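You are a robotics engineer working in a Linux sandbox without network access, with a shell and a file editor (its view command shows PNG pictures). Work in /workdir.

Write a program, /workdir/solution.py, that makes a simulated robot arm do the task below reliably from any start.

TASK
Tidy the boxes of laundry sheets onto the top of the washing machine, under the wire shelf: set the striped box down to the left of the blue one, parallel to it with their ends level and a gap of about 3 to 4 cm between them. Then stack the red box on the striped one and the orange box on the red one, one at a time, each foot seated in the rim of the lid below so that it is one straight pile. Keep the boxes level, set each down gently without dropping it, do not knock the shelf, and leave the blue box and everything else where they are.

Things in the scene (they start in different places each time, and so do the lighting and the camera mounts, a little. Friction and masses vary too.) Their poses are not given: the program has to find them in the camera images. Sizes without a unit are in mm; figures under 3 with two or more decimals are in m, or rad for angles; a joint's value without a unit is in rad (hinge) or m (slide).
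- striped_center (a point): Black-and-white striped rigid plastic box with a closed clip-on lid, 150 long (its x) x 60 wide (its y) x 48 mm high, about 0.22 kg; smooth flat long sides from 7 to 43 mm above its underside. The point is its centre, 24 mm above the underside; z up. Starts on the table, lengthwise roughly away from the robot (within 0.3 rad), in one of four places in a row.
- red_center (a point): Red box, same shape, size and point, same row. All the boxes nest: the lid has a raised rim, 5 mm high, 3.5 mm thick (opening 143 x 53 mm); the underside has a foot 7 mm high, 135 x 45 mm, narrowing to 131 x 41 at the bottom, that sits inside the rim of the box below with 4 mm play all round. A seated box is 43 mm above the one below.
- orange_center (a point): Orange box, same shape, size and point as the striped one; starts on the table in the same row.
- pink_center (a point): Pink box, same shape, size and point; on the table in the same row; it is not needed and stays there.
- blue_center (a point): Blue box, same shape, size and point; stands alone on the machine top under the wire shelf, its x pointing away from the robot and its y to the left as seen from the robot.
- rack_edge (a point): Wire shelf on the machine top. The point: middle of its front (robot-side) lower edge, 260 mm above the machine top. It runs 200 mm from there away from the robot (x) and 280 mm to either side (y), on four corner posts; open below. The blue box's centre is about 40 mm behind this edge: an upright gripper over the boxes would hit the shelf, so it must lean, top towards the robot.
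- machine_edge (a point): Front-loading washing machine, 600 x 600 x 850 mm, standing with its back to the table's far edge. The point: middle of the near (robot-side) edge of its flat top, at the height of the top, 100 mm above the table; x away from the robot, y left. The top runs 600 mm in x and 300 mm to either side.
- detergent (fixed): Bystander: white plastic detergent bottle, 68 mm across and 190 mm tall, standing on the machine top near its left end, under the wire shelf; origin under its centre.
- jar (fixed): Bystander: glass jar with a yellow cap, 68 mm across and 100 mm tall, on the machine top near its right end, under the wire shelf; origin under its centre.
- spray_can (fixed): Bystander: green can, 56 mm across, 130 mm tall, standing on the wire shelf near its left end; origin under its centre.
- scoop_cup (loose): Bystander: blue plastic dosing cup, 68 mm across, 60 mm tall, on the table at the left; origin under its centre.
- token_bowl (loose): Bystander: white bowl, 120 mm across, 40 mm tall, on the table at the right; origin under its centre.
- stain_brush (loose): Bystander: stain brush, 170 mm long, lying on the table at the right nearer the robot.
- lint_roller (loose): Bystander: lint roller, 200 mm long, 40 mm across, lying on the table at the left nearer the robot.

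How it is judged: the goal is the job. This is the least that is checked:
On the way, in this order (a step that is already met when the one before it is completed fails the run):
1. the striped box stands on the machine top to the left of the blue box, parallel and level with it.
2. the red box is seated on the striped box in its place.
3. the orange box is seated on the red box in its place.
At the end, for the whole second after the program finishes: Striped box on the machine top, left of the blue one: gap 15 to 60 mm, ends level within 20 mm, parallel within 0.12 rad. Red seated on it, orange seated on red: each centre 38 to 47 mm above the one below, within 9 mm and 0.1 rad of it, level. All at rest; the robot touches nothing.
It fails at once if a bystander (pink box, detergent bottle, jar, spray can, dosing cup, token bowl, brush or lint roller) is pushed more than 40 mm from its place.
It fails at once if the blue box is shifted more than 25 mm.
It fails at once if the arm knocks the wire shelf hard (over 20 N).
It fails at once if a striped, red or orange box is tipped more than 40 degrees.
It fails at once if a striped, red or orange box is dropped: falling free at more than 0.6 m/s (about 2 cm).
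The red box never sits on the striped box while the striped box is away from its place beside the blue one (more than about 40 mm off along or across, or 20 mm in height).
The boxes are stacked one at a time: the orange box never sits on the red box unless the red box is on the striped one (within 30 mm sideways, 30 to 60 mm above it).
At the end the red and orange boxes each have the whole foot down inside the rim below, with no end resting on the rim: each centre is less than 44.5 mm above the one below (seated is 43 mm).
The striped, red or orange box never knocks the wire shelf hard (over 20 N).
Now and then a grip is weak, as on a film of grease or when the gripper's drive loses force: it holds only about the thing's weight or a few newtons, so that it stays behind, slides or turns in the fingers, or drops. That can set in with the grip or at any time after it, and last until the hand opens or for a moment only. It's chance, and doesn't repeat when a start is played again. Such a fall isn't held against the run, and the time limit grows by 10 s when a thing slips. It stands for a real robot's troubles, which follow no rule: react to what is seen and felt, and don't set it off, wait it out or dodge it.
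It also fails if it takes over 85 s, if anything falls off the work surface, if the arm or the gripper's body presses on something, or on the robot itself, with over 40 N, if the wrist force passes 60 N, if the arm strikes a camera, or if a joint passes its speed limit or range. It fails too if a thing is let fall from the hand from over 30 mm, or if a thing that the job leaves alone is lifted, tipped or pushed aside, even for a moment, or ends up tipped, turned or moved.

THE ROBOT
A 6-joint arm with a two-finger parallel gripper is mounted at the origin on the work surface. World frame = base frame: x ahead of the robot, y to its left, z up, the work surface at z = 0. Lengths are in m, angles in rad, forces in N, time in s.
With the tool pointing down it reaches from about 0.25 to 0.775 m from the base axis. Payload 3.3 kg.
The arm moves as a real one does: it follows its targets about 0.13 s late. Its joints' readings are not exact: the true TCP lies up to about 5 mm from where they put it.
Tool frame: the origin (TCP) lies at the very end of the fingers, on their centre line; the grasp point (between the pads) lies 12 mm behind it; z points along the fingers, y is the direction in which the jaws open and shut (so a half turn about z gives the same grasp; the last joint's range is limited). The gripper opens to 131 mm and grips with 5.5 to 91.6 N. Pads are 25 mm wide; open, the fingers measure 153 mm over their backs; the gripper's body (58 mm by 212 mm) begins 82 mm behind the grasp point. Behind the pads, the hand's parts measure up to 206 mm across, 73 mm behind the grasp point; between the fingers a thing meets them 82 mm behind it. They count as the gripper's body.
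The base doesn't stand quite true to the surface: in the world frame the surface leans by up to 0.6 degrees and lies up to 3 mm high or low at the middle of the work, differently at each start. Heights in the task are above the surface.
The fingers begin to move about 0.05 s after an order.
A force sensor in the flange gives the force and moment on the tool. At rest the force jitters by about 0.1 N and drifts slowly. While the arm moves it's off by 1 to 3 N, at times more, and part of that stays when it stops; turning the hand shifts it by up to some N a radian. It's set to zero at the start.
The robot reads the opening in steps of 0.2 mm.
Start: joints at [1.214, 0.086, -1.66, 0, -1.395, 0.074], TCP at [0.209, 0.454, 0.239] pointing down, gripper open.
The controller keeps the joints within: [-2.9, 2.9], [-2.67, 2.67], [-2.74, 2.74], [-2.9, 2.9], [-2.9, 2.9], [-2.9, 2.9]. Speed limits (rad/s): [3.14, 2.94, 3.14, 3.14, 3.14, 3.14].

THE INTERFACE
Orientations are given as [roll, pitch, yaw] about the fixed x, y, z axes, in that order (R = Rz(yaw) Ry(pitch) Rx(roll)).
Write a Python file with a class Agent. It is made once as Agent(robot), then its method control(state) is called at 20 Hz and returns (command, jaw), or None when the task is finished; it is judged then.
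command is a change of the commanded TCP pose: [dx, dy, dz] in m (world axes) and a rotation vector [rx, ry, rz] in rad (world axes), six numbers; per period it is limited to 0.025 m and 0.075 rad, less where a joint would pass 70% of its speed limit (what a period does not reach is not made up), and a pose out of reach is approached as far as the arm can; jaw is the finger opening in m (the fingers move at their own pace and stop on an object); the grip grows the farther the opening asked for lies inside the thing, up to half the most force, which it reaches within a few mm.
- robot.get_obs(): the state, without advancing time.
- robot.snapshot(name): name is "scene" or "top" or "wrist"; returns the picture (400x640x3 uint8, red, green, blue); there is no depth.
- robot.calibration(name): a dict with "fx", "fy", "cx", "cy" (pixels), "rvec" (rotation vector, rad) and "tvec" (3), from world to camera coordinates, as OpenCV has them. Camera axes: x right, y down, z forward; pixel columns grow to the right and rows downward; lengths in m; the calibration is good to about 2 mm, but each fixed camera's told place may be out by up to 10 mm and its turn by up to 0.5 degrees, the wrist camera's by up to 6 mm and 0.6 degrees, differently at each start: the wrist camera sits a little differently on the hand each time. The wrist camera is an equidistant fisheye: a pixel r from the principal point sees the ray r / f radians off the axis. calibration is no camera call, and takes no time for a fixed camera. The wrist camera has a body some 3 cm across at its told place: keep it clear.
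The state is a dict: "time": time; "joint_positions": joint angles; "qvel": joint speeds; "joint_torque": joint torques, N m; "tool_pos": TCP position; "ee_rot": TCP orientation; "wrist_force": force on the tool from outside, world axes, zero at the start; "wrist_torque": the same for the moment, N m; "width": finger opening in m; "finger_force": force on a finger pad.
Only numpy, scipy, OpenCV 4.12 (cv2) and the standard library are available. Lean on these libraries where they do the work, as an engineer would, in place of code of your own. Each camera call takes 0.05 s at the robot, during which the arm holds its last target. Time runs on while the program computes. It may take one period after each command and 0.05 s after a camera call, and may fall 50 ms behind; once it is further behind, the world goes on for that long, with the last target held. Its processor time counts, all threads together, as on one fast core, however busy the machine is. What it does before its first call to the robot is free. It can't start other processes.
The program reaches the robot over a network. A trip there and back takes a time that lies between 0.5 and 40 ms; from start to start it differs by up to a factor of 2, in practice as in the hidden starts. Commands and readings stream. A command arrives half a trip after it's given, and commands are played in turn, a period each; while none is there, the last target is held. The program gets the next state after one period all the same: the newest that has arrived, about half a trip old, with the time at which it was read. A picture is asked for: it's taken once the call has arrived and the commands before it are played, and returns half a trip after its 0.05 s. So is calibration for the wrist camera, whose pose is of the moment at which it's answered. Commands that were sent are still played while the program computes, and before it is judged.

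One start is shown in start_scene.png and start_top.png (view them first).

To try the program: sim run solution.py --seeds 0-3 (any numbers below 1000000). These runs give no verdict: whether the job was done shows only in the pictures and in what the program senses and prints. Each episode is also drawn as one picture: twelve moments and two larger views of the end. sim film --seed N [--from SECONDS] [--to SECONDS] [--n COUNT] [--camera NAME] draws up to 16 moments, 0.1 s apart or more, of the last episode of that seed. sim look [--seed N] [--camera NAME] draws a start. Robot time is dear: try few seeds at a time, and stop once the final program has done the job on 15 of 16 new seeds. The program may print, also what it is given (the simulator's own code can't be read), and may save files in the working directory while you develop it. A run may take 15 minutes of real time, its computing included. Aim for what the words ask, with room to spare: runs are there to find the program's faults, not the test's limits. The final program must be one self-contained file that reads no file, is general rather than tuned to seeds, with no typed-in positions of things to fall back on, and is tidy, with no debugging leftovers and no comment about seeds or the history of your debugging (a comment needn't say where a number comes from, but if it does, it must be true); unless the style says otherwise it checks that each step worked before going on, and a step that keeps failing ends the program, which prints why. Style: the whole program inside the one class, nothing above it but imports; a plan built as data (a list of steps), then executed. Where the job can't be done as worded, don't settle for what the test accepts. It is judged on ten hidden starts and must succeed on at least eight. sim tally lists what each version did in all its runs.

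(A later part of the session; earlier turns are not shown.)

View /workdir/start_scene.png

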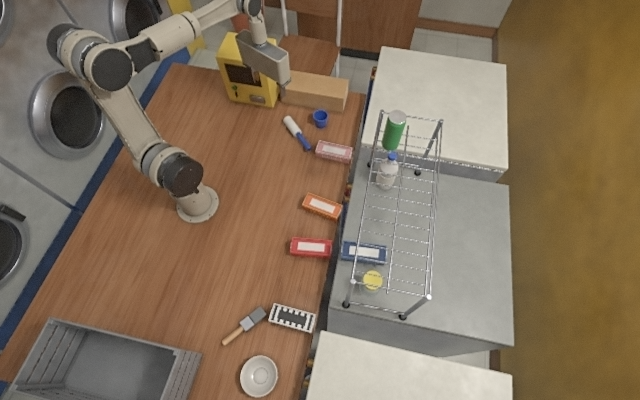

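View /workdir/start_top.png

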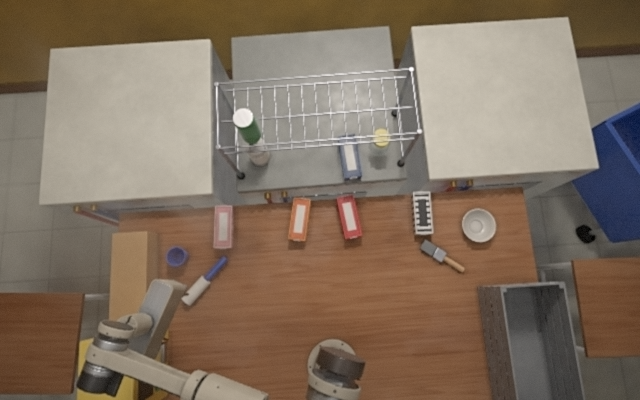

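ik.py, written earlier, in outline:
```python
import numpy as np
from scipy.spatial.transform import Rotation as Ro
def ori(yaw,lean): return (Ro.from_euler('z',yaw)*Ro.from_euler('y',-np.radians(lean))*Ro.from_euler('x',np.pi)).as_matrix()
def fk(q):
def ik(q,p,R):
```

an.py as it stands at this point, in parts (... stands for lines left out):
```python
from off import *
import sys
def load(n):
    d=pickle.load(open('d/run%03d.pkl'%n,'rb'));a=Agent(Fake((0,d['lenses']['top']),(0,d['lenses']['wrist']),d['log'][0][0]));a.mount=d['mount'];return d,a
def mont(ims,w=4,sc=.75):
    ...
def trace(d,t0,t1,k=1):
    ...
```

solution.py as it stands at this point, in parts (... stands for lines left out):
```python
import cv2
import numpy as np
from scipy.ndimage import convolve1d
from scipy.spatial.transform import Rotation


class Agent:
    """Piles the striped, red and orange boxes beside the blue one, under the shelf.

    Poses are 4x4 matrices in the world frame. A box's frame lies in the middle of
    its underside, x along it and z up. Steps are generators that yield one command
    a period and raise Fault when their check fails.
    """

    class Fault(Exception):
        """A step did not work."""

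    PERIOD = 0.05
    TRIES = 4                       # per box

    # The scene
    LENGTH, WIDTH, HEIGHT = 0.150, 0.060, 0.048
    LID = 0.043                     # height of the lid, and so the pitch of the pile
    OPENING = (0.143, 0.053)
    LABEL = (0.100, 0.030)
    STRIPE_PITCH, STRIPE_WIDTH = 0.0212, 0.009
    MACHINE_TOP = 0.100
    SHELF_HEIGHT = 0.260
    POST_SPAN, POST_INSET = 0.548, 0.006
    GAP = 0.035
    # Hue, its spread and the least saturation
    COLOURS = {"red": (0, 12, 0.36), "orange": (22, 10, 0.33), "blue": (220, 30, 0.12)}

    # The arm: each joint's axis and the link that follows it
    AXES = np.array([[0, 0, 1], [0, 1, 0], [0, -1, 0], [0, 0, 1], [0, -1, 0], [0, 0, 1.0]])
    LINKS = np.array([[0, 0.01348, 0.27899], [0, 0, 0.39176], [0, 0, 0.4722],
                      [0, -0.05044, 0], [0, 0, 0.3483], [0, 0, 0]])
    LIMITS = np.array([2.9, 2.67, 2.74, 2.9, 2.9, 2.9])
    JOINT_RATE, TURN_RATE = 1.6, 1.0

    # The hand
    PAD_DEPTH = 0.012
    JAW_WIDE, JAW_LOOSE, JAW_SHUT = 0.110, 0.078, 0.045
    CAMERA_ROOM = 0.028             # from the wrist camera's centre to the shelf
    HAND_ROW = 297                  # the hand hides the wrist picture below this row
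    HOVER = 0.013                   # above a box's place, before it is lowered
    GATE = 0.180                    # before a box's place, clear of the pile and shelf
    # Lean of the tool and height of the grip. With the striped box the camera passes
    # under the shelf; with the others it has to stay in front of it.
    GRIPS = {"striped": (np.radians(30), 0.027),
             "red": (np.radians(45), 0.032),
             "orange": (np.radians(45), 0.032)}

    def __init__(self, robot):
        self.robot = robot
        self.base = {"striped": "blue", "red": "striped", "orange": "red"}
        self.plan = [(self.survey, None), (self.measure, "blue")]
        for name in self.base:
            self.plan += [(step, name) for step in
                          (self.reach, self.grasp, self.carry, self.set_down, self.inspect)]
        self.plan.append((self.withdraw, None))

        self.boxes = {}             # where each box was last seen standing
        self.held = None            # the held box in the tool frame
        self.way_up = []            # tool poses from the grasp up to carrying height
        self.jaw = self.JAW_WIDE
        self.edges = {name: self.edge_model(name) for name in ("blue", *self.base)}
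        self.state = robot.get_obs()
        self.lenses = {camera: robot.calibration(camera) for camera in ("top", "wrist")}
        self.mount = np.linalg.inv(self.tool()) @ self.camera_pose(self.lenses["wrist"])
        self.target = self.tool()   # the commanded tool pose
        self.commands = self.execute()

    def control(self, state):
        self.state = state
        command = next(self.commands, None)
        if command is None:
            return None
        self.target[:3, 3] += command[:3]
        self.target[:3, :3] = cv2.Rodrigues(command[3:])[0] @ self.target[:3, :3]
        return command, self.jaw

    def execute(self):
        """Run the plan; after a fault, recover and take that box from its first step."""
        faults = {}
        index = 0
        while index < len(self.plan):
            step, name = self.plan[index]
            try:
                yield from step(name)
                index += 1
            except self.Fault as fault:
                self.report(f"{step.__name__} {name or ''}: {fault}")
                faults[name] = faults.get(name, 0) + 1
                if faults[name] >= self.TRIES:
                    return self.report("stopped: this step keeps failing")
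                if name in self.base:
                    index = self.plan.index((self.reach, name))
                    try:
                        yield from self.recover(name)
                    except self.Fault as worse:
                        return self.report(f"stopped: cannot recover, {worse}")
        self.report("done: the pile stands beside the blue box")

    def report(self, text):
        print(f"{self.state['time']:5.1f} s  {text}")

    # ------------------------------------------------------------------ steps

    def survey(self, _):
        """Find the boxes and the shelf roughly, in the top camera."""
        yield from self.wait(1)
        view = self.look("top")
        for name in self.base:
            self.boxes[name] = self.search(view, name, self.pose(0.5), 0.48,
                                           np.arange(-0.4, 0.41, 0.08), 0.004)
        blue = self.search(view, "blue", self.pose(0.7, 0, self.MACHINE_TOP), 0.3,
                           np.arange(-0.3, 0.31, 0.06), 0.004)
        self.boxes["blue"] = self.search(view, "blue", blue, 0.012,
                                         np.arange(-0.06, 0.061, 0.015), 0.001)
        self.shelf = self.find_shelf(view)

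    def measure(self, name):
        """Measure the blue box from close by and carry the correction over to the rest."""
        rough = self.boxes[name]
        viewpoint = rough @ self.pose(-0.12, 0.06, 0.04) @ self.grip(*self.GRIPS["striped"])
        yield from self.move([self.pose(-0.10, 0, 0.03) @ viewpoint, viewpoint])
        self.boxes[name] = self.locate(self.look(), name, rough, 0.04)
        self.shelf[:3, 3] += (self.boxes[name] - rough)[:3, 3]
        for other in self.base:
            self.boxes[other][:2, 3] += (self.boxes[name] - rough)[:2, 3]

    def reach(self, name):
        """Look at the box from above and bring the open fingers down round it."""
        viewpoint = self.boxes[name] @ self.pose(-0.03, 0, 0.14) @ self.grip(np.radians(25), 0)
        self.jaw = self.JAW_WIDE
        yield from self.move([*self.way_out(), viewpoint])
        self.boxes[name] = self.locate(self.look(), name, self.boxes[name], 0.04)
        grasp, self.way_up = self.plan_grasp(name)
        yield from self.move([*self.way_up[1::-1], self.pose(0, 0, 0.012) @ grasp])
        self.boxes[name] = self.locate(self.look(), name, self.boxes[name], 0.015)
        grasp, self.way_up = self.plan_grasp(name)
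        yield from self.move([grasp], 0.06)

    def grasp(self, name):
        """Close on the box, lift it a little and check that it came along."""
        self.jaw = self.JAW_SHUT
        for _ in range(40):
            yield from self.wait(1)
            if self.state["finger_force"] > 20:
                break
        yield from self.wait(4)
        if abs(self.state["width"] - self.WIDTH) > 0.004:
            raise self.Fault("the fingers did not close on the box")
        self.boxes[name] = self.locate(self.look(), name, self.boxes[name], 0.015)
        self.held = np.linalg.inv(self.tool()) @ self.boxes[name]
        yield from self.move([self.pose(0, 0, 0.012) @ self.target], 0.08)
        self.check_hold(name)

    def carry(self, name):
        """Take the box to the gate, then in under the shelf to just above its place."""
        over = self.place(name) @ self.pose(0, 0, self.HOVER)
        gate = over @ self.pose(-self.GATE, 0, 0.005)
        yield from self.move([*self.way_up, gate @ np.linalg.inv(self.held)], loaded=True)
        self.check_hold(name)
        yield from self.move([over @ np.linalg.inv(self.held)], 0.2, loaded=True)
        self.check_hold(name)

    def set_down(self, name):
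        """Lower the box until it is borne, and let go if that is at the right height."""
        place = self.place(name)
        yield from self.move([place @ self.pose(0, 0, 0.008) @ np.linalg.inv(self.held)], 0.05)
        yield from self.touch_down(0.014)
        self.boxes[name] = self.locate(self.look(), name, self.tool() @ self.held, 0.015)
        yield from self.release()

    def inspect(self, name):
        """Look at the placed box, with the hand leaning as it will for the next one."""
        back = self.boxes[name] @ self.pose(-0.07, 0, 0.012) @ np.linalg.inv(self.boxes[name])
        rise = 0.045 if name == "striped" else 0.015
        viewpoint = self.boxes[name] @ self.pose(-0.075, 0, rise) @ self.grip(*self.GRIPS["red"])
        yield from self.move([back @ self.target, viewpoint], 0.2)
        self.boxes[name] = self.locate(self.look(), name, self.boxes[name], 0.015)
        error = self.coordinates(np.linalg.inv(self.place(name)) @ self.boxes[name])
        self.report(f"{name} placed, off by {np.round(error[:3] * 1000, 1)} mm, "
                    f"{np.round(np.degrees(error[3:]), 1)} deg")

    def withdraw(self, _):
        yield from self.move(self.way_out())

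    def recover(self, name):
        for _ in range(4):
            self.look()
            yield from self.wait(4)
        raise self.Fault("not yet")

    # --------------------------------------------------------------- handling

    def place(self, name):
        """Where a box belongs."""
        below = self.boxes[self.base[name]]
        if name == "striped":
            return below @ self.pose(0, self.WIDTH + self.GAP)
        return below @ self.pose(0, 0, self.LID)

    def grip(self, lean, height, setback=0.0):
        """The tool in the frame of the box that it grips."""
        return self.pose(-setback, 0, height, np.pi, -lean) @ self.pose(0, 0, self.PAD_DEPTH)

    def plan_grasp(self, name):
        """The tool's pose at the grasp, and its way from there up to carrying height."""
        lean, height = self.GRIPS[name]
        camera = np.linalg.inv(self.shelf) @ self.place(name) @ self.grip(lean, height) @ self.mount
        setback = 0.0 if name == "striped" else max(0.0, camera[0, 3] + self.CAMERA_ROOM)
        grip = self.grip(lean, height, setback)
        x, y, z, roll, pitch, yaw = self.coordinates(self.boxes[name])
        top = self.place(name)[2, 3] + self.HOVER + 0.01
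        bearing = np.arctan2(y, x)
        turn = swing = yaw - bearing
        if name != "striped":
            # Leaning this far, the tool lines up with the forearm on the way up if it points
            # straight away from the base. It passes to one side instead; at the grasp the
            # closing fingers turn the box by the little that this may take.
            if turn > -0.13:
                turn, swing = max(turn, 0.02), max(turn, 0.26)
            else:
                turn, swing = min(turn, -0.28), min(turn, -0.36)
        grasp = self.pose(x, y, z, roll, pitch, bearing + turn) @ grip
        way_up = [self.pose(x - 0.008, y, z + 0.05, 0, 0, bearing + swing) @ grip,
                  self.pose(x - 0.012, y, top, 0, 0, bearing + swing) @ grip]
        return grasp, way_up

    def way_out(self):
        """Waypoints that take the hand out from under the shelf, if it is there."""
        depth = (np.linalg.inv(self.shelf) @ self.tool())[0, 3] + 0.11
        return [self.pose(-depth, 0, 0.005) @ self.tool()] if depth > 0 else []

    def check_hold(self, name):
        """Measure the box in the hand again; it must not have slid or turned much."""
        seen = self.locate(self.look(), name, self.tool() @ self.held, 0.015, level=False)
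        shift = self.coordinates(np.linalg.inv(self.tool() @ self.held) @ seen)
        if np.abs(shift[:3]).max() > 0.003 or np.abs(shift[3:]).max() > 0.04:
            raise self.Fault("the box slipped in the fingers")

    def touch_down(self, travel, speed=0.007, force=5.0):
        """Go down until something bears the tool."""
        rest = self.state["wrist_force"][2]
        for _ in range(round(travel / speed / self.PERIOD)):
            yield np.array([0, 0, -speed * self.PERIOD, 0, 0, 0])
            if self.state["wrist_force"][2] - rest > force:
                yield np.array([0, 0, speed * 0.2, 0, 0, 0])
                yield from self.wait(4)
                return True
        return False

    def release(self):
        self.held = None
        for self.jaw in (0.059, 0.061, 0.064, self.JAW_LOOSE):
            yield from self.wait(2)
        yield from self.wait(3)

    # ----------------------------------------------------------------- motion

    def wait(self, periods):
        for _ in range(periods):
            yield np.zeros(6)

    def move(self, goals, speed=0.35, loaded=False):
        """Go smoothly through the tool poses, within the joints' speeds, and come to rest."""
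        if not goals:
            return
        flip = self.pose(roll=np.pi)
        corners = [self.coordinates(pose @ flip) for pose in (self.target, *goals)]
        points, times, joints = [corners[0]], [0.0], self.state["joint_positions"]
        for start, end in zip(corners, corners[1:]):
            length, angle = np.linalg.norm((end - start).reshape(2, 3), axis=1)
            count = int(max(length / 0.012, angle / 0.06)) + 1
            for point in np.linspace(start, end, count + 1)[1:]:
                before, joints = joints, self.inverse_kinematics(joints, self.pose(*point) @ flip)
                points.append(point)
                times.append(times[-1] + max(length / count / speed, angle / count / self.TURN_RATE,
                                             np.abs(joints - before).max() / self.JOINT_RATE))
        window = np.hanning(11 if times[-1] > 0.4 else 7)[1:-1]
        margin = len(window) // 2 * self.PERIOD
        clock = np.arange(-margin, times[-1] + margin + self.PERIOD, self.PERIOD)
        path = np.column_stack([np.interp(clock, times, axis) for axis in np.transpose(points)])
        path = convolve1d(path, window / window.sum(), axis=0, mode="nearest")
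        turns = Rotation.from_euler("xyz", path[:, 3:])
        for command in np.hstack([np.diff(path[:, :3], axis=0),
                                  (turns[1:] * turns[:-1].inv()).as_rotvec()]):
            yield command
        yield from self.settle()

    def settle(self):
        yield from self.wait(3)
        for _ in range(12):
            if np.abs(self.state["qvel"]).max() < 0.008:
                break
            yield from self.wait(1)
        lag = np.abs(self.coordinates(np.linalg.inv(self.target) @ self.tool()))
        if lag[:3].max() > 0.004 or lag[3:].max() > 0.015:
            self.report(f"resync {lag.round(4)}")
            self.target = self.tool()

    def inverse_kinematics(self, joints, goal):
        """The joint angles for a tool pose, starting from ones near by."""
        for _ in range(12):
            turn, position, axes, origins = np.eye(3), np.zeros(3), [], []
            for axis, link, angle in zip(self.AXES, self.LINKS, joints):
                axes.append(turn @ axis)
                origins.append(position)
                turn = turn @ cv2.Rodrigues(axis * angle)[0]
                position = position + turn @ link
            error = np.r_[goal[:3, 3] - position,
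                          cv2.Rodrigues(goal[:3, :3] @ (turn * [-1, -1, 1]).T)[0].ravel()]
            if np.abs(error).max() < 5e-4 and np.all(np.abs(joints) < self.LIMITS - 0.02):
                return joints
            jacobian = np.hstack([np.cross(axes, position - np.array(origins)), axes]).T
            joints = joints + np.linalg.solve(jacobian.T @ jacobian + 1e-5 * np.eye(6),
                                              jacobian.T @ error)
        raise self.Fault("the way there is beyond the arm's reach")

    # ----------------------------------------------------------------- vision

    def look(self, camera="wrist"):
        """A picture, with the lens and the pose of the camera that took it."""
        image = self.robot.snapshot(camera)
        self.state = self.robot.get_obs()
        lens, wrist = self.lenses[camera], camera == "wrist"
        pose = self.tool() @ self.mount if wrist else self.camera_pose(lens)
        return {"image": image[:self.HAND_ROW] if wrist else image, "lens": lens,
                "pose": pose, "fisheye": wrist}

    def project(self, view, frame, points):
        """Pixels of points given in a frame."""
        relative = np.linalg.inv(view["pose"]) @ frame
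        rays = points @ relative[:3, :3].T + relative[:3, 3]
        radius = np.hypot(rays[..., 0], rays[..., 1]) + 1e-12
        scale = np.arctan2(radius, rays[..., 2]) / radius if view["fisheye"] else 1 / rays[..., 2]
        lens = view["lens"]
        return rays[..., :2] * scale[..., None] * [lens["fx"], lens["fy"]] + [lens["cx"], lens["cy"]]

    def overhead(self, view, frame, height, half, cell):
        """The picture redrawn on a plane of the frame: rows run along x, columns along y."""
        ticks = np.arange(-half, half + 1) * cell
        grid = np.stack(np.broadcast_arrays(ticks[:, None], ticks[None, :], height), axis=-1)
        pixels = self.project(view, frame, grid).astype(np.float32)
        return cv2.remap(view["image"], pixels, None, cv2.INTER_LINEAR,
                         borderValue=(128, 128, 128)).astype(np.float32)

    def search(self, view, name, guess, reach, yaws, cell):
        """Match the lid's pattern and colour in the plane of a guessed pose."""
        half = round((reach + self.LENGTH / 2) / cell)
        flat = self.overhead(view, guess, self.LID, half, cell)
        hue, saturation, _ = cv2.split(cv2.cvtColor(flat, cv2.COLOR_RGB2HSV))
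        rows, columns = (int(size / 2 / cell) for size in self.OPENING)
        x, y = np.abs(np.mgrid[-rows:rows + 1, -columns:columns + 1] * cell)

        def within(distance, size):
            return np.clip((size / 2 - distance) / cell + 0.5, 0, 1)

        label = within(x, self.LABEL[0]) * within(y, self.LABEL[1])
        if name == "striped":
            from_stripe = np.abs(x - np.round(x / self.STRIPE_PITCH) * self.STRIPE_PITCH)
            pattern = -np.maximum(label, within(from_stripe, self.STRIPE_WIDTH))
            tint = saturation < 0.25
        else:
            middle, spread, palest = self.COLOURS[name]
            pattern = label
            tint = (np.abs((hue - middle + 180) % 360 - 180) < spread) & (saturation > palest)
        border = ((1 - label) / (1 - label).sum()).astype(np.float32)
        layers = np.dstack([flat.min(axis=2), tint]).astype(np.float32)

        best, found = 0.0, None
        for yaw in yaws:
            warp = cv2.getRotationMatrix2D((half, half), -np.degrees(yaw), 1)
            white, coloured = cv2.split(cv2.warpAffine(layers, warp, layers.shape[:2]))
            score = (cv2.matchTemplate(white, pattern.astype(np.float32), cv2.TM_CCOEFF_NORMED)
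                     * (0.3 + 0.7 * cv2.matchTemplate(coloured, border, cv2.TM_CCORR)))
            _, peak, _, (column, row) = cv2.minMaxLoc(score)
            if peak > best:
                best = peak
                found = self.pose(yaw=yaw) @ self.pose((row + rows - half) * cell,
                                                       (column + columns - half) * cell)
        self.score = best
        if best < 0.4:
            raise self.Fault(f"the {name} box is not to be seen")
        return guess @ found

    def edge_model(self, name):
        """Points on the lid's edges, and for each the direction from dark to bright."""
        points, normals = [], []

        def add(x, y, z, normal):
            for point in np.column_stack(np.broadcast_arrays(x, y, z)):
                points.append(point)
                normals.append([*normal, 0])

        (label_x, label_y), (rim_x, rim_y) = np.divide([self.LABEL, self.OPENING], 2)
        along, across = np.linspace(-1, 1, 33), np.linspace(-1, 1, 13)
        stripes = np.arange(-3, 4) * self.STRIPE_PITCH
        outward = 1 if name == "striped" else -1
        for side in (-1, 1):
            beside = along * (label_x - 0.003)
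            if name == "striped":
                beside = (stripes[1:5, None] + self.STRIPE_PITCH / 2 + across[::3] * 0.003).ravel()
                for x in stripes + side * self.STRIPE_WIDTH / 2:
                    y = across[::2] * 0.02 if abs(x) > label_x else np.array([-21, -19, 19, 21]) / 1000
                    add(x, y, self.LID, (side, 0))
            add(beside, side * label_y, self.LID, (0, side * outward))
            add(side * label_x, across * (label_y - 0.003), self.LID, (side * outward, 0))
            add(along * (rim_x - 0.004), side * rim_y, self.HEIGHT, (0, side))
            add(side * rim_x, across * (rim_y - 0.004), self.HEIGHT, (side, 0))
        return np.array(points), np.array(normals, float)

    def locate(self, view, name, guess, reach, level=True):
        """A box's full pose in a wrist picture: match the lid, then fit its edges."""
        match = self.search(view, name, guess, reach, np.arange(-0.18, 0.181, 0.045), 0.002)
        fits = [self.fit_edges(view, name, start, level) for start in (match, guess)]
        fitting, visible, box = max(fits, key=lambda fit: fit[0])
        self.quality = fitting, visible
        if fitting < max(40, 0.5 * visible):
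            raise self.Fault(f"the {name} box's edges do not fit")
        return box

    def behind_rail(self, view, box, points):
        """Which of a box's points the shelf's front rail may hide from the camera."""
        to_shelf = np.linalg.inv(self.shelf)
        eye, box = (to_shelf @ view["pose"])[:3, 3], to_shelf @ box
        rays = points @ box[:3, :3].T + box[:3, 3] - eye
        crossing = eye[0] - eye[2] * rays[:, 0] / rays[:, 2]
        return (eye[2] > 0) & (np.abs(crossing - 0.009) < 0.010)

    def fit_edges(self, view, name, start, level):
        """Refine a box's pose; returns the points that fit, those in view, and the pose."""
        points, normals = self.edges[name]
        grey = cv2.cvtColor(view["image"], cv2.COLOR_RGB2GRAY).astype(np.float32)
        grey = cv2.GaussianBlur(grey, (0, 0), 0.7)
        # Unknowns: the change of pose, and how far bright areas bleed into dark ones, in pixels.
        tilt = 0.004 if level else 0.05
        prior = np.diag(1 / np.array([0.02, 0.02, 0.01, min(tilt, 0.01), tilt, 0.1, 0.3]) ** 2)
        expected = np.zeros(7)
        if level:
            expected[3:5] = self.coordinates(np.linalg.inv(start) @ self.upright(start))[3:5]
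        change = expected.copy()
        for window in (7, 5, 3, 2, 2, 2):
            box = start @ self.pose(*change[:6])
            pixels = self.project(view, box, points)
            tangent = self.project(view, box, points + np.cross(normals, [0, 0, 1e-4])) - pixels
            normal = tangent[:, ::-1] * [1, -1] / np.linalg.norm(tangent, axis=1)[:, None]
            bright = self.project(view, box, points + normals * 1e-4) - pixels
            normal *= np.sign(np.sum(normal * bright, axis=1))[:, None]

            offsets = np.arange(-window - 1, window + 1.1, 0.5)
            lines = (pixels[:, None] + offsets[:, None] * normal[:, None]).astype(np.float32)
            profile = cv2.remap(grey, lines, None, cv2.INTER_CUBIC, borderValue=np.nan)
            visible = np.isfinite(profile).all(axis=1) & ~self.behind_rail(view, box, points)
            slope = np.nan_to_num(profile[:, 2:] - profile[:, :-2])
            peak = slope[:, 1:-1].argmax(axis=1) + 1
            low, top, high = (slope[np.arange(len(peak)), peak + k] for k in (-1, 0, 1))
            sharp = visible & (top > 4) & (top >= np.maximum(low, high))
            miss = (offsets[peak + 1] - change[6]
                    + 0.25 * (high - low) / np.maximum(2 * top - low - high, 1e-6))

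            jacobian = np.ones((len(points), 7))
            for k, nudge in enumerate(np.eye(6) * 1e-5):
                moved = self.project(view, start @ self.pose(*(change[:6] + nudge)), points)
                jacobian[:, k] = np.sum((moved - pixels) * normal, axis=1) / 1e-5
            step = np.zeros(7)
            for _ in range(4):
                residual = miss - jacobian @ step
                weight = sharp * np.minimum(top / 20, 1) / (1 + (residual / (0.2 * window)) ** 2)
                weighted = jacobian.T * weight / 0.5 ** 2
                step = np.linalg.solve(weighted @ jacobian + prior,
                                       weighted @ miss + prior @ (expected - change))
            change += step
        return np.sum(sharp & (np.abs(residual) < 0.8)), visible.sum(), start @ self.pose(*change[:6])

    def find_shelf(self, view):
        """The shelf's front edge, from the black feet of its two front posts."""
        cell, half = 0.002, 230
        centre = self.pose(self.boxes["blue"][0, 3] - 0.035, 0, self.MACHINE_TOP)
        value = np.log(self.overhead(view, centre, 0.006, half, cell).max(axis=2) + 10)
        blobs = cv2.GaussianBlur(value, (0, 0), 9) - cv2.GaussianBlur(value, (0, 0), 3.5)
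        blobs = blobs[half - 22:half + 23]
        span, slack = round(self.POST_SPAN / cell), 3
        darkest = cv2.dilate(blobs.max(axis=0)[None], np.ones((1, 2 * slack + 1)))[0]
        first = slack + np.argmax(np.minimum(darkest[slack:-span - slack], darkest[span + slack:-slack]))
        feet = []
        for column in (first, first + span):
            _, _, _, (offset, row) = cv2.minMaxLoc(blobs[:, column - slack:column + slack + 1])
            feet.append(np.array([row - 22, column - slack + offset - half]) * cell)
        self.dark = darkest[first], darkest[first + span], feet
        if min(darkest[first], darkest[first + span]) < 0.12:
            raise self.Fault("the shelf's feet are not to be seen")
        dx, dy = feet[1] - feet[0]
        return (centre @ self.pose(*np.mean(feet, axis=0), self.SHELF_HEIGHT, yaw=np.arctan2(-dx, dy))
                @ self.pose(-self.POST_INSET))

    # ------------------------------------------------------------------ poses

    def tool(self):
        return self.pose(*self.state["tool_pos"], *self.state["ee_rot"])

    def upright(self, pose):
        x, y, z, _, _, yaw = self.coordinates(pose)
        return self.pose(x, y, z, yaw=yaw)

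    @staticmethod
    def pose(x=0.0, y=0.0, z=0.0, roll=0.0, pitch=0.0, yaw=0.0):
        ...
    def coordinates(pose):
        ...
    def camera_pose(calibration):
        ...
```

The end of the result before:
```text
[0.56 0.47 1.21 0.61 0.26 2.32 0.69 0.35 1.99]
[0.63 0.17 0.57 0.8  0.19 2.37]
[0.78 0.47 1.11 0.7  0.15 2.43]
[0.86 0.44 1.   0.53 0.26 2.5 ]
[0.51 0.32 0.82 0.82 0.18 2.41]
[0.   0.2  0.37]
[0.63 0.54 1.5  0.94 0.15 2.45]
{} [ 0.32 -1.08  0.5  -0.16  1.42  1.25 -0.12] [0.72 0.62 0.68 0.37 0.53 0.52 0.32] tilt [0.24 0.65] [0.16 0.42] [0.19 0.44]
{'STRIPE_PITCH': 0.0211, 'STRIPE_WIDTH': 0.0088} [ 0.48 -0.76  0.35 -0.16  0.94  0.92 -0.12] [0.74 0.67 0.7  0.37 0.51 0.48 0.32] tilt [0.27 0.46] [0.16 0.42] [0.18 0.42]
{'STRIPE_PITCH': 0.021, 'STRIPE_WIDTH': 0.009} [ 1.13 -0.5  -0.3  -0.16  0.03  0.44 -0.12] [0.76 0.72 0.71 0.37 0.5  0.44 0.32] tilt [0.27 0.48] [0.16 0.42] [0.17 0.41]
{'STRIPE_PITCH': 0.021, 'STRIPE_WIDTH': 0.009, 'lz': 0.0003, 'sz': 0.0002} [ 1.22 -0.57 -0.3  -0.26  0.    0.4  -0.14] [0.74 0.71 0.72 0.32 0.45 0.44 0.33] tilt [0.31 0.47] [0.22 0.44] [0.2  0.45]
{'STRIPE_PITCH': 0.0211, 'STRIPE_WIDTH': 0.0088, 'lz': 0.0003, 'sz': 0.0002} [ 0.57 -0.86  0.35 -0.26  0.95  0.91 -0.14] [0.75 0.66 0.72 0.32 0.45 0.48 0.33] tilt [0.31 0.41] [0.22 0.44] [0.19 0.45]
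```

```bash
cd /workdir; python3 - <<'E'
s=open('solution.py').read()
head='''import cv2
import numpy as np
from scipy.ndimage import convolve1d
from scipy.spatial.transform import Rotation


class Agent:
    """Piles the striped, red and orange boxes beside the blue one, under the shelf.

    Poses are 4x4 matrices in the world frame. A box's frame lies in the middle of
    its underside, x along it and z up. Steps are generators that yield one command
    a period and raise Fault when their check fails.
    """

    class Fault(Exception):
        """A step did not work."""

    PERIOD = 0.05
    TRIES = 5                       # for each box

    # The things
    LENGTH, WIDTH, HEIGHT = 0.150, 0.060, 0.048
    LID = 0.043                     # height of the lid, and so the pitch of the pile
    FOOT = (0.131, 0.041)
    OPENING = (0.143, 0.053)
    LABEL = (0.100, 0.030)
    STRIPE_PITCH, STRIPE_WIDTH = 0.021, 0.009
    # Hue, its spread and the least saturation
    COLOURS = {"red": (0, 12, 0.36), "orange": (22, 10, 0.33), "blue": (220, 30, 0.12)}
    MACHINE_TOP = 0.100
    SHELF_HEIGHT = 0.260
    POST_SPAN, POST_INSET = 0.548, 0.006
    GAP = 0.035
    BASES = {"striped": "blue", "red": "striped", "orange": "red"}   # what each is placed by

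    # The arm: each joint's axis and the link that follows it
    AXES = np.array([[0, 0, 1], [0, 1, 0], [0, -1, 0], [0, 0, 1], [0, -1, 0], [0, 0, 1.0]])
    LINKS = np.array([[0, 0.01348, 0.27899], [0, 0, 0.39176], [0, 0, 0.4722],
                      [0, -0.05044, 0], [0, 0, 0.3483], [0, 0, 0]])
    LIMITS = np.array([2.9, 2.67, 2.74, 2.9, 2.9, 2.9])
    JOINT_RATE, TURN_RATE = 1.7, 1.0
    COLLISION_FORCE = 33.0

    # The hand
    PAD_DEPTH = 0.012
    JAW_WIDE, JAW_LOOSE, JAW_SHUT = 0.096, 0.078, 0.045
    FIRM_GRIP = 41.0                # the least finger force of a sound grip
    CAMERA_ROOM = 0.028             # from the wrist camera's centre to the shelf
    HAND_ROW = 297                  # the hand hides the wrist picture below this row
    HOVER = 0.013                   # above a box's place, before it is lowered
    GATE = 0.180                    # before a box's place, clear of the pile and the shelf
    # Least and most lean of the tool in degrees, and height of the grip. With the striped
    # box the camera passes under the shelf; with the others it has to stay in front of it.
    # More lean than this would line the tool up with the forearm over the pile.
    GRIPS = {"striped": (30, 30, 0.027), "red": (45, 47, 0.034), "orange": (45, 48, 0.034)}

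    def __init__(self, robot):
        self.robot = robot
        self.plan = [(self.survey, None), (self.measure, "blue")]
        for name in self.BASES:
            self.plan += [(step, name) for step in
                          (self.approach, self.grasp, self.carry, self.set_down, self.inspect)]
        self.plan.append((self.withdraw, None))

        self.state = robot.get_obs()
        self.lenses = {camera: robot.calibration(camera) for camera in ("top", "wrist")}
        self.mount = np.linalg.inv(self.tool()) @ self.camera_pose(self.lenses["wrist"])
        self.edges = {name: self.edge_model(name) for name in ("blue", *self.BASES)}
        self.parked = self.tool()   # out of the top camera's way
        self.target = self.tool()   # the commanded tool pose
        self.jaw = self.JAW_WIDE
        self.boxes = {}             # where each box last stood
        self.shelf = None           # the middle of the shelf's front lower edge
        self.top_error = np.eye(4)  # from where the top camera sees things to where they are
        self.side_error = 0.0       # how far off centre the wrist camera sees a gripped box
        self.held = None            # the lifted box in the tool frame
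        self.way_up = []            # tool poses from the last grasp up to carrying height
        self.faults = {}
        self.commands = self.execute()

    def control(self, state):
        self.state = state
        command = next(self.commands, None)
        if command is None:
            return None
        self.target[:3, 3] += command[:3]
        self.target[:3, :3] = cv2.Rodrigues(command[3:])[0] @ self.target[:3, :3]
        return command, self.jaw

    def execute(self):
        """Run the plan; after a fault, recover and go back to an earlier step."""
        index = 0
        while index < len(self.plan):
            step, name = self.plan[index]
            try:
                yield from step(name)
                index += 1
            except self.Fault as fault:
                self.report(f"{step.__name__} {name or ''}: {fault}")
                self.faults[name] = self.faults.get(name, 0) + 1
                try:
                    if name in self.BASES:
                        index = self.plan.index(((yield from self.recover(name)), name))
                except self.Fault as worse:
                    return self.report(f"stopped: cannot recover, {worse}")
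                if self.faults[name] >= self.TRIES:
                    return self.report(f"stopped: {step.__name__} keeps failing")
        self.report("done: the pile stands beside the blue box")

    def report(self, text):
        print(f"{self.state['time']:5.1f} s  {text}")

    # ------------------------------------------------------------------ steps

    def survey(self, _):
        """Find the boxes and the shelf roughly, in the top camera."""
        yield from self.wait(1)
        view = self.look("top")
        for name in self.BASES:
            self.boxes[name] = self.search_table(view, name, 0.4)
        blue = self.search_machine(view, "blue", self.MACHINE_TOP, 0.3)
        self.boxes["blue"] = self.search(view, "blue", blue, 0.012, 0.06, 0.001)
        self.shelf = self.find_shelf(view)

    def measure(self, name):
        """Measure the blue box from close by, and correct the rough poses to suit."""
        rough = self.boxes[name]
        viewpoint = rough @ self.pose(-0.11, 0.06, 0.04) @ self.grip(30, 0.03)
        yield from self.move([self.pose(-0.10, 0, 0.03) @ viewpoint, viewpoint])
        self.boxes[name] = self.locate(name, [rough], 0.04)
        shift = (self.boxes[name] - rough)[:3, 3]
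        self.shelf = self.pose(*shift) @ self.shelf
        self.top_error = self.pose(*shift[:2])
        for other in self.BASES:
            self.boxes[other] = self.top_error @ self.boxes[other]

    def approach(self, name):
        """Look at the box from a distance and bring the open fingers round it."""
        box = self.boxes[name]
        on_machine = self.on_machine(box)
        self.jaw = self.JAW_LOOSE if on_machine else self.JAW_WIDE
        if on_machine:
            viewpoint = box @ self.pose(-0.10, 0, 0.05) @ self.grip(45, 0.03)
        else:
            viewpoint = box @ self.pose(-0.03, 0, 0.14) @ self.grip(25, 0)
        yield from self.move([*self.way_out(), viewpoint])
        self.boxes[name] = self.locate(name, self.resting_poses(name), 0.04)
        grasp, self.way_up = self.plan_grasp(name)
        if on_machine:
            way_in = [self.in_frame(self.boxes[name], -0.07, 0, 0.012) @ grasp]
        else:
            way_in = self.way_up[::-1]
        yield from self.move([*way_in, self.pose(0, 0, 0.012) @ grasp])

    def grasp(self, name):
        """Centre the fingers, close them, lift a little and check that the box came along."""
        self.boxes[name] = self.locate(name, [self.boxes[name]], 0.02)
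        grasp, self.way_up = self.plan_grasp(name)
        yield from self.move([grasp], 0.06)
        self.jaw = self.JAW_SHUT
        for _ in range(25):
            yield from self.wait(1)
            if self.state["width"] < self.WIDTH + 0.001:
                break
        yield from self.wait(3)
        self.check_grip()
        self.boxes[name] = self.locate(name, [self.boxes[name]], 0.015)
        self.held = np.linalg.inv(self.tool()) @ self.boxes[name]
        self.side_error = self.held[1, 3]
        yield from self.move([self.pose(0, 0, 0.012) @ self.target], 0.08, self.grip_weak)
        self.check_hold(name)

    def carry(self, name):
        """Take the box to the gate, then in under the shelf to just above its place."""
        def over_place(x, y, z):
            return self.place(name) @ self.pose(x, y, self.HOVER + z) @ np.linalg.inv(self.held)

        # After a mishap the base may have moved: look past the held box to see.
        aside = 0.08 if name in self.faults else 0.0
        gate = over_place(-self.GATE, aside, 0.005)
        yield from self.move([*self.way_up, gate], until=self.grip_weak)
        self.check_hold(name)
        if aside:
            self.check_base(name)
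        goal = over_place(0, 0, 0)

        def weak_on_the_way():
            return self.grip_weak() and np.linalg.norm((goal - self.target)[:3, 3]) > 0.04

        way_in = [over_place(-self.GATE + 0.02, 0, 0.005)] if aside else []
        if (yield from self.move([*way_in, goal], 0.25, weak_on_the_way)):
            raise self.Fault("the grip went weak")

    def set_down(self, name):
        """Lower the box until it is borne, and let go."""
        borne = yield from self.touch_down(self.place(name) @ np.linalg.inv(self.held))
        if not borne and not self.grip_weak():
            raise self.Fault("nothing bears the box")
        self.boxes[name] = self.place(name)
        yield from self.release()

    def inspect(self, name):
        """Check the placed box, and measure it with the hand leaning as for the next one."""
        box = self.boxes[name]
        rise = 0.045 if name == "striped" else 0.015
        way = [self.in_frame(box, -0.07, 0, 0.012) @ self.target] if self.astride(name) else []
        yield from self.move([*way, box @ self.pose(-0.075, 0, rise) @ self.grip(45, 0.032)], 0.2)
        self.boxes[name] = self.locate(name, self.resting_poses(name), 0.03)
        error = self.misplacement(name)
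        summary = f"{np.round(error[:3] * 1000, 1)} mm, {np.round(np.degrees(error[3:]), 1)} deg"
        if not self.in_place(name):
            raise self.Fault(f"the box is out of place by {summary}")
        self.report(f"{name} is in place to {summary}")

    def withdraw(self, _):
        yield from self.move(self.way_out())

    # --------------------------------------------------------------- recovery

    def recover(self, name):
        """Get the box standing free and find it; returns the step to go on from."""
        if self.held is not None and self.state["width"] > self.WIDTH - 0.003:
            yield from self.put_back(name)
        yield from self.release()
        try:
            self.boxes[name] = self.locate(name, self.resting_poses(name), 0.04)
        except self.Fault:
            yield from self.find_fallen(name)
            return self.approach
        if self.in_place(name):
            return self.inspect
        if self.astride(name) and not self.on_machine(self.boxes[name]):
            self.jaw = self.JAW_WIDE
            yield from self.wait(4)
        return self.grasp if self.astride(name) else self.approach

    def put_back(self, name):
        """Return a slipping box to where it was taken from, levelling it on the surface."""
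        if np.linalg.norm((self.way_up[-1] - self.target)[:2, 3]) > 0.03:
            yield from self.move([*self.way_out(), self.way_up[-1]], 0.3,
                                 lambda: self.state["width"] < self.WIDTH - 0.003)
        if self.state["width"] < self.WIDTH - 0.003:
            return
        box = self.tool() @ self.held
        pads = self.tool() @ self.pose(z=-self.PAD_DEPTH)
        turned = [pads @ self.pose(pitch=angle) @ np.linalg.inv(pads) @ self.pose(z=-sag) @ box
                  for angle in np.radians([-45, -30, -15, 0, 15]) for sag in (0, 0.015)]
        try:
            box = self.locate(name, turned, 0.03)
        except self.Fault:
            box = self.pose(z=-0.025) @ box     # unseen, it may hang low
        home = self.pose(*self.boxes[name][:3, 3], yaw=self.coordinates(box)[5])
        self.boxes[name] = home

        def landing(point):
            """The tool pose that brings this point of the box home."""
            return self.pose(*((home - box) @ point)[:3]) @ self.tool()

        ends = [np.array([side * self.FOOT[0] / 2, 0, 0, 1]) for side in (-1, 1)]
        touching = landing(min(ends, key=lambda end: (box @ end)[2]))
        flat = landing(np.linalg.inv(box) @ pads[:, 3])
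        for goal, speed in ((touching, 0.15), (flat, 0.03)):
            goal = self.pose(z=0.006) @ goal
            if goal[2, 3] < self.target[2, 3] - 0.002:
                rest = self.state["wrist_force"][2]
                yield from self.move([goal], speed, lambda: self.state["wrist_force"][2] > rest + 18)
        room = (self.tool() @ self.held)[2, 3] - box[2, 3]
        yield from self.touch_down(flat, 0.006 + max(room, 0))

    def find_fallen(self, name):
        """Clear the top camera's view and look for a box that is no longer where it was."""
        via = self.pose(0.45, 0.15, 0.26) @ self.grip(25, 0)
        yield from self.move([*self.way_out(), via, self.parked], 0.5)
        view = self.look("top")
        box = self.search_table(view, name, np.pi / 2)
        if self.on_machine(self.top_error @ box):
            box = self.search_machine(view, name, self.place(name)[2, 3], np.pi / 2)
        self.boxes[name] = self.top_error @ box
        yield from self.move([via], 0.5)

    def resting_poses(self, name):
        """How a box may lie: as last seen or, after a mishap, on or against another."""
        box = self.boxes[name]
        if name not in self.faults:
            return [box]
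        return [box, *(self.upright(box) @ self.pose(z=z, pitch=pitch) for z, pitch in
                       ((0.045, 0), (-0.045, 0), (0.02, 0.3), (0.02, -0.3)))]

    # ----------------------------------------------------------------- checks

    def grip_weak(self):
        return self.state["finger_force"] < self.FIRM_GRIP

    def check_grip(self):
        if abs(self.state["width"] - self.WIDTH) > 0.003:
            raise self.Fault("the box is not between the fingers")
        if self.grip_weak():
            raise self.Fault("the grip is weak")

    def check_hold(self, name):
        """The grip must be firm and the box must not have slid or turned in it."""
        self.check_grip()
        seen = self.locate(name, [self.tool() @ self.held], 0.015)
        shift = np.abs(self.coordinates(np.linalg.inv(self.tool() @ self.held) @ seen))
        if shift[:3].max() > 0.0025 or shift[3:].max() > 0.04:
            raise self.Fault("the box slipped in the fingers")

    def check_base(self, name):
        """Follow the box that this one is placed by, if it was nudged."""
        base = self.BASES[name]
        seen = self.upright(self.locate(base, [self.boxes[base]], 0.03))
        shift = np.abs(self.coordinates(np.linalg.inv(self.boxes[base]) @ seen))
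        if shift[:2].max() > 0.016 or shift[5] > 0.1:
            raise self.Fault(f"the {base} box has been pushed out of its place")
        if shift[:2].max() > 0.004 or shift[5] > 0.025:
            seen[2, 3] = self.boxes[base][2, 3]
            self.boxes[base] = seen

    def misplacement(self, name):
        return self.coordinates(np.linalg.inv(self.place(name)) @ self.boxes[name])

    def in_place(self, name):
        x, y, z, roll, pitch, yaw = np.abs(self.misplacement(name))
        if name == "striped":
            return x < 0.008 and y < 0.005 and z < 0.008 and max(roll, pitch, yaw) < 0.04
        highest_corner = z + (pitch * self.FOOT[0] + roll * self.FOOT[1]) / 2
        return max(x, y) < 0.006 and yaw < 0.07 and highest_corner < 0.0033

    def astride(self, name):
        """Whether the open fingers are on either side of the box."""
        x, y, z = (np.linalg.inv(self.boxes[name]) @ self.tool())[:3, 3]
        return abs(x) < 0.05 and abs(y) < 0.015 and z < 0.06

    def on_machine(self, box):
        return (np.linalg.inv(self.shelf) @ box)[0, 3] > -0.06

    # --------------------------------------------------------------- handling

    def place(self, name):
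        """Where a box belongs."""
        base = self.upright(self.boxes[self.BASES[name]])
        if name == "striped":
            return base @ self.pose(0, self.WIDTH + self.GAP)
        return base @ self.pose(0, 0, self.LID)

    def grip(self, lean, height, setback=0.0):
        """The tool in the frame of the box that it grips."""
        return (self.pose(-setback, self.side_error, height, np.pi, -np.radians(lean))
                @ self.pose(z=self.PAD_DEPTH))

    def choose_grip(self, name):
        """The grip nearest the box's middle that keeps the camera clear of the shelf."""
        least, most, height = self.GRIPS[name]
        if name == "striped":
            return self.grip(least, height)
        for lean in range(least, most + 1):
            camera = np.linalg.inv(self.shelf) @ np.array([self.place(name), self.boxes[name]])
            camera = camera @ self.grip(lean, height) @ self.mount
            setback = max(0.0, camera[:, 0, 3].max() + self.CAMERA_ROOM)
            if setback == 0:
                break
        return self.grip(lean, height, setback)

    def plan_grasp(self, name):
        """The tool's pose at the grasp, and its way from there up to carrying height."""
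        box, grip = self.boxes[name], self.choose_grip(name)
        x, y, z, roll, pitch, yaw = self.coordinates(box)
        if max(abs(roll), abs(pitch)) > 0.25:
            raise self.Fault("the box lies too steeply to be taken")
        top = self.place(name)[2, 3] + self.HOVER
        if self.on_machine(box):
            return box @ grip, [self.pose(x, y, max(top, z + self.HOVER), yaw=yaw) @ grip]
        bearing = np.arctan2(y, x)
        turn = swing = yaw - bearing
        if name != "striped":
            # Leaning this far, a tool that points straight away from the base lines up with
            # the forearm on the way up. It passes to one side instead; the closing fingers
            # turn the box by the little that this may take.
            if turn > -0.14:
                turn, swing = max(turn, 0.04), max(turn, 0.26)
            else:
                turn, swing = min(turn, -0.32), min(turn, -0.38)
        way_up = [self.pose(x - back, y, height, yaw=bearing + swing) @ grip
                  for back, height in ((0.008, z + 0.05), (0.012, top + 0.01))]
        return self.pose(x, y, z, roll, pitch, bearing + turn) @ grip, way_up

    def way_out(self):
        """Waypoints that take the hand from under the shelf, or up from the table."""
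        depth = (np.linalg.inv(self.shelf) @ self.target)[0, 3] + 0.135
        if depth > 0.02 and self.target[2, 3] > self.MACHINE_TOP:
            return [self.pose(-depth, 0, 0.005) @ self.target]
        return [pose for pose in self.way_up if pose[2, 3] > self.target[2, 3]
                and np.linalg.norm((pose - self.target)[:2, 3]) < 0.05]

    def touch_down(self, seat, beyond=0.008, speed=0.008):
        """Go down to the tool pose at which the box should stand; returns whether it does.

        A touch that comes early is pressed harder, to level a box that meets with one end.
        """
        rest = self.state["wrist_force"][2]

        def borne():
            early = self.state["tool_pos"][2] > seat[2, 3] + 0.0025
            return self.state["wrist_force"][2] - rest > (13.0 if early else 4.5)

        if not (yield from self.move([self.pose(z=-beyond) @ seat], speed, borne, settle=False)):
            return False
        yield np.array([0, 0, speed * 0.2, 0, 0, 0])    # what the arm still lags behind
        yield from self.wait(3)
        return True

    def release(self):
        self.held = None
        if self.jaw == self.JAW_SHUT:
            for opening in (0.059, 0.061, 0.064, self.JAW_LOOSE):
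                self.jaw = opening
                yield from self.wait(2)
            yield from self.wait(3)

    # ----------------------------------------------------------------- motion

    def wait(self, periods):
        for _ in range(periods):
            yield np.zeros(6)

    def move(self, goals, speed=0.35, until=None, settle=True):
        """Go through the tool poses; returns whether `until` cut the way short."""
        cut_short = False
        force = self.state["wrist_force"]
        for command in self.trajectory(goals, speed):
            if np.linalg.norm(self.state["wrist_force"] - force) > self.COLLISION_FORCE:
                yield np.r_[(self.tool() - self.target)[:3, 3], 0, 0, 0].clip(-0.014, 0.014)
                yield from self.settle()
                raise self.Fault("the hand ran into something")
            if until and until():
                cut_short = True
                break
            yield command
        if settle:
            yield from self.settle()
        return cut_short

    def trajectory(self, goals, speed):
        """Commands for a smooth path through the tool poses, within the joints' speeds."""
        flip = self.pose(roll=np.pi)
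        corners = [self.coordinates(pose @ flip) for pose in (self.target, *goals)]
        points, times, joints = [corners[0]], [0.0], self.state["joint_positions"]
        for start, end in zip(corners, corners[1:]):
            length, angle = np.linalg.norm((end - start).reshape(2, 3), axis=1)
            count = int(max(length / 0.012, angle / 0.06)) + 1
            for point in np.linspace(start, end, count + 1)[1:]:
                before, joints = joints, self.inverse_kinematics(joints, self.pose(*point) @ flip)
                points.append(point)
                times.append(times[-1] + max(length / count / speed, angle / count / self.TURN_RATE,
                                             np.abs(joints - before).max() / self.JOINT_RATE))
        window = np.hanning(11 if times[-1] > 0.4 else 7)[1:-1]
        margin = len(window) // 2 * self.PERIOD
        clock = np.arange(-margin, times[-1] + margin + self.PERIOD, self.PERIOD)
        path = np.column_stack([np.interp(clock, times, axis) for axis in np.transpose(points)])
        path = convolve1d(path, window / window.sum(), axis=0, mode="nearest")
        turns = Rotation.from_euler("xyz", path[:, 3:])
        return np.hstack([np.diff(path[:, :3], axis=0), (turns[1:] * turns[:-1].inv()).as_rotvec()])

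    def settle(self):
        """Wait for the arm to stop, and take note of any commands that it fell short of."""
        yield from self.wait(3)
        for _ in range(12):
            if np.abs(self.state["qvel"]).max() < 0.008:
                break
            yield from self.wait(1)
        lag = np.abs(self.coordinates(np.linalg.inv(self.target) @ self.tool()))
        if lag[:3].max() > 0.005 and self.unloaded() or lag[3:].max() > 0.015:
            self.target = self.tool()

'''
head=head.replace("lag[:3].max() > 0.005 and self.unloaded() or","lag[:3].max() > 0.005 or")
tail=s[s.index("    def inverse_kinematics"):]
def rep(a,b):
    global tail
    assert tail.count(a)==1,a
    tail=tail.replace(a,b)
rep('''    def search(self, view, name, guess, reach, yaws, cell):
        """Match the lid's pattern and colour in the plane of a guessed pose."""
''','''    def search_table(self, view, name, swing):
        return self.search(view, name, self.pose(0.5), 0.48, swing, 0.004)

    def search_machine(self, view, name, height, swing):
        return self.search(view, name, self.pose(0.7, 0, height), 0.3, swing, 0.004)

    def search(self, view, name, guess, reach, swing, cell):
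        """Match the lid's pattern and colour in the plane of a guessed pose.

        The box is sought within `reach` and `swing` of the guess, in steps of `cell`.
        """
''')
rep("        for yaw in yaws:\n","        for yaw in np.linspace(-swing, swing, 2 * round(swing / (20 * cell)) + 1):\n")
rep("        self.score = best\n","")
rep("        self.dark = darkest[first], darkest[first + span], feet\n","")
rep("if best < 0.4:","if best < 0.45:")
i,j=tail.index("    def locate("),tail.index("    def behind_rail")
tail=tail[:i]+'''    def locate(self, name, guesses, reach):
        """A box's full pose in a new wrist picture: match the lid, then fit its edges."""
        view = self.look()
        fits = [self.fit_edges(view, name, guesses[0], False)]
        for guess in guesses:
            try:
                match = self.search(view, name, guess, reach, 0.2, 0.002)
            except self.Fault:
                continue
            fits.append(self.fit_edges(view, name, match, False))
        if len(fits) == 1:
            raise self.Fault(f"the {name} box is not to be seen")
        fitting, visible, box = max(fits, key=lambda fit: fit[0])
        if fitting < max(40, 0.55 * visible):
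            raise self.Fault(f"the {name} box's edges do not fit")
        if np.abs(self.coordinates(box)[3:5]).max() < 0.023:
            _, _, box = self.fit_edges(view, name, box, True)
        return box

'''+tail[j:]
rep("0.01, min(tilt, 0.01), tilt,","0.01, tilt, tilt,")
rep('''    def upright(self, pose):''','''    def in_frame(self, frame, x, y, z):
        """A shift in the world along the axes of a frame."""
        return self.pose(*frame[:3, :3] @ [x, y, z])

    def upright(self, pose):''')
open('solution.py','w').write(head+tail)
E
cat > wrap.txt <<'E'


import pickle, glob
Base = Agent
class Agent(Base):
    def __init__(s, robot):
        s.log=[]; s.views=[]; s.fits=[]; s.msgs=[]
        super().__init__(robot)
    def look(s, camera="wrist"):
        v=super().look(camera); v['state']=s.state; v['i']=len(s.views); s.views.append(v); return v
    def locate(s, name, guess, *a, **k):
        try: T=super().locate(name,guess,*a,**k)
        except s.Fault:
            s.fits.append((len(s.views)-1,name,guess,None,a,k)); raise
        s.fits.append((len(s.views)-1,name,guess,T,a,k)); return T
    def report(s,t):
        s.msgs.append((s.state['time'],t)); super().report(t)
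    def control(s, st):
        try: r=super().control(st)
        except Exception:
            import traceback; traceback.print_exc(); r=None
        s.log.append((st,r))
        if r is None:
            f='d/run%03d.pkl'%len(glob.glob('d/run*.pkl')); print(f)
            pickle.dump(dict(log=s.log,views=s.views,fits=s.fits,msgs=s.msgs,lenses=s.lenses,mount=s.mount,shelf=getattr(s,'shelf',None)),open(f,'wb'))
        return r
E
cat > kt.py <<'E'
# kinematic dry run over the range of layouts
from an import *
import ik as K
d,a0=load(0);rng=np.random.default_rng(0);res=[];bad=0
def go(a,goals,sp=.35):
    C=a.trajectory(goals,sp);q=a.state['joint_positions'];m=[9,0,0,0,0]
    for c in C:
        a.target[:3,3]+=c[:3];a.target[:3,:3]=cv2.Rodrigues(c[3:])[0]@a.target[:3,:3]
        q2=K.ik(q,a.target[:3,3],a.target[:3,:3]);m=[min(m[0],np.linalg.svd(K.fk(q2)[2])[1][-1]),max(m[1],abs(q2-q).max()*20),max(m[2],abs(q2[2])),max(m[3],abs(q2[[3,5]]).max()),len(C)/20];q=q2
    a.state=dict(a.state,joint_positions=q);return m
for it in range(150):
    a=Agent(Fake((0,d['lenses']['top']),(0,d['lenses']['wrist']),d['log'][0][0]));P=a.pose
    bx=rng.uniform(.675,.715);a.boxes['blue']=P(bx,rng.uniform(-.19,0),.1,yaw=rng.uniform(-.1,.1));a.shelf=P(bx-rng.uniform(.036,.05),0,.36)
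    for n in a.BASES:
        a.boxes[n]=P(rng.uniform(.47,.51),rng.choice([-.32,-.11,.11,.32])+rng.uniform(-.025,.025),0,yaw=rng.uniform(-.3,.3));c=fmt(a,a.boxes[n])
        try:
            m=[go(a,[*a.way_out(),a.boxes[n]@P(-.03,0,.14)@a.grip(25,0)])]
            g,a.way_up=a.plan_grasp(n);m.append(go(a,[*a.way_up[::-1],g]));gr=a.choose_grip(n)
            m.append(go(a,[*a.way_up,a.place(n)@P(-.18,0,.018)@gr]));m.append(go(a,[a.place(n)@P(0,0,.013)@gr],.25));m.append(go(a,[a.place(n)@P(0,0,-.003)@gr],.02))
            a.boxes[n]=b=a.place(n);m.append(go(a,[a.in_frame(b,-.07,0,.012)@a.target,b@P(-.075,0,.045 if n=='striped' else .015)@a.grip(45,.032)],.2))
            res.append((n,np.array(m),-(gr@P(z=-.012))[0,3]))
        except a.Fault as e: bad+=1;print(n,c,len(m),a.state['joint_positions']);break
np.set_printoptions(precision=3)
for n in a.BASES:
    M=np.array([m for k,m,_ in res if k==n]);print(n,'sv',M[:,:,0].min(0),'\n rate',M[:,:,1].max(0),'\n q3',M[:,:,2].max(0),'\n q46',M[:,:,3].max(0),'\n T',M[:,:,4].max(0),'setback',np.percentile([s for k,_,s in res if k==n],[50,90,100]))
print(bad)
E
python3 kt.py
```

```text
striped sv [0.139 0.046 0.046 0.123 0.16  0.049] 
 rate [1.323 1.388 1.726 0.702 0.043 1.719] 
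 q3 [2.347 2.476 2.476 2.308 1.856 2.293] 
 q46 [1.497 1.803 1.802 0.78  0.555 1.293] 
 T [2.85 0.9  2.15 1.15 1.25 1.2 ] setback [-0.  0.  0.]
red sv [0.049 0.034 0.034 0.042 0.029 0.029] 
 rate [1.754 1.783 1.784 0.825 0.29  1.055] 
 q3 [2.529 2.665 2.665 2.554 2.166 2.295] 
 q46 [1.528 2.685 2.684 1.368 1.426 1.429] 
 T [2.5  2.3  2.85 1.15 1.25 0.95] setback [0.002 0.011 0.019]
orange sv [0.058 0.037 0.037 0.064 0.055 0.055] 
 rate [1.745 1.774 1.774 0.826 0.137 0.853] 
 q3 [2.511 2.667 2.667 2.492 2.118 2.237] 
 q46 [1.497 2.726 2.725 1.208 1.186 1.195] 
 T [2.45 2.35 2.8  1.15 1.25 0.9 ] setback [-0.     0.008  0.016]
0
```

```bash
cd /workdir; cat solution.py wrap.txt > dev.py; sim run dev.py --seeds 10-15 | grep -v -e drawn -e printed
```

```text
seed 10: ran (47.69 s, 0.33 s of it while the program computed)
  peaks (forces smoothed over 0.04 s; joint_speed as a share of its limit): {'wrist_N': 15.63, 'joint_speed': 0.55}
     16.8 s  striped is in place to [2.4 0.2 0.3] mm, [0.1 0.2 0. ] deg
     32.2 s  red is in place to [0.7 0.9 1.1] mm, [0.  0.3 0.2] deg
     45.3 s  orange is in place to [-0.3  0.9 -0.6] mm, [0.  0.3 0.4] deg
     46.4 s  done: the pile stands beside the blue box
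    d/run008.pkl
seed 11: ran (47.46 s, 0.41 s of it while the program computed)
  peaks (forces smoothed over 0.04 s; joint_speed as a share of its limit): {'wrist_N': 12.8, 'joint_speed': 0.55}
     16.3 s  striped is in place to [ 2.2 -1.  -0.4] mm, [-0.1  0.  -0.2] deg
     30.9 s  red is in place to [0.  0.3 0.7] mm, [-0.  -0.1  0.2] deg
     45.0 s  orange is in place to [ 0.6  0.3 -0.3] mm, [-0.  -0.1  0.2] deg
     46.1 s  done: the pile stands beside the blue box
    d/run009.pkl
seed 12: ran (46.49 s, 0.37 s of it while the program computed)
  peaks (forces smoothed over 0.04 s; joint_speed as a share of its limit): {'wrist_N': 6.35, 'joint_speed': 0.56}
     15.8 s  striped is in place to [-0.1  0.3 -0.1] mm, [ 0.1 -0.1  0.1] deg
     29.5 s  red is in place to [ 1.1  0.6 -0.8] mm, [0.  0.  0.2] deg
     44.3 s  orange is in place to [ 0.5  0.5 -0.1] mm, [ 0.  -0.1  0.1] deg
     45.2 s  done: the pile stands beside the blue box
    d/run007.pkl
seed 13: ran (57.85 s, 0.8 s of it while the program computed)
  peaks (forces smoothed over 0.04 s; joint_speed as a share of its limit): {'wrist_N': 15.11, 'joint_speed': 0.55}
     16.6 s  striped is in place to [ 0.6 -0.9 -0.8] mm, [ 0.   0.1 -0.2] deg
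     24.4 s  carry red: the box slipped in the fingers
     40.2 s  red is in place to [ 0.8  0.  -0.1] mm, [0.  0.2 0.2] deg
     55.5 s  orange is in place to [ 0.6  0.3 -0.1] mm, [-0.   0.2  0.1] deg
     56.5 s  done: the pile stands beside the blue box
    d/run010.pkl
seed 14: ran (47.42 s, 0.33 s of it while the program computed)
  peaks (forces smoothed over 0.04 s; joint_speed as a share of its limit): {'wrist_N': 13.48, 'joint_speed': 0.55}
     16.0 s  striped is in place to [ 1.3  0.1 -0.6] mm, [ 0.1 -0.1  0.1] deg
     31.4 s  red is in place to [ 0.1  0.7 -0.1] mm, [0.1 0.  0.3] deg
     45.0 s  orange is in place to [ 0.   0.8 -0.3] mm, [0.  0.  0.2] deg
     46.1 s  done: the pile stands beside the blue box
    d/run011.pkl
seed 15: ran (50.62 s, 0.42 s of it while the program computed)
  peaks (forces smoothed over 0.04 s; joint_speed as a share of its limit): {'wrist_N': 11.61, 'joint_speed': 0.55}
      7.6 s  grasp striped: the grip is weak
     19.2 s  striped is in place to [ 0.9 -0.2  1.3] mm, [0.3 0.2 0. ] deg
     33.8 s  red is in place to [2.3 0.3 0.1] mm, [0.  0.3 0.1] deg
     48.2 s  orange is in place to [ 1.8  0.5 -0.1] mm, [-0.   0.1 -0.1] deg
     49.3 s  done: the pile stands beside the blue box
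    d/run012.pkl
6 run
```

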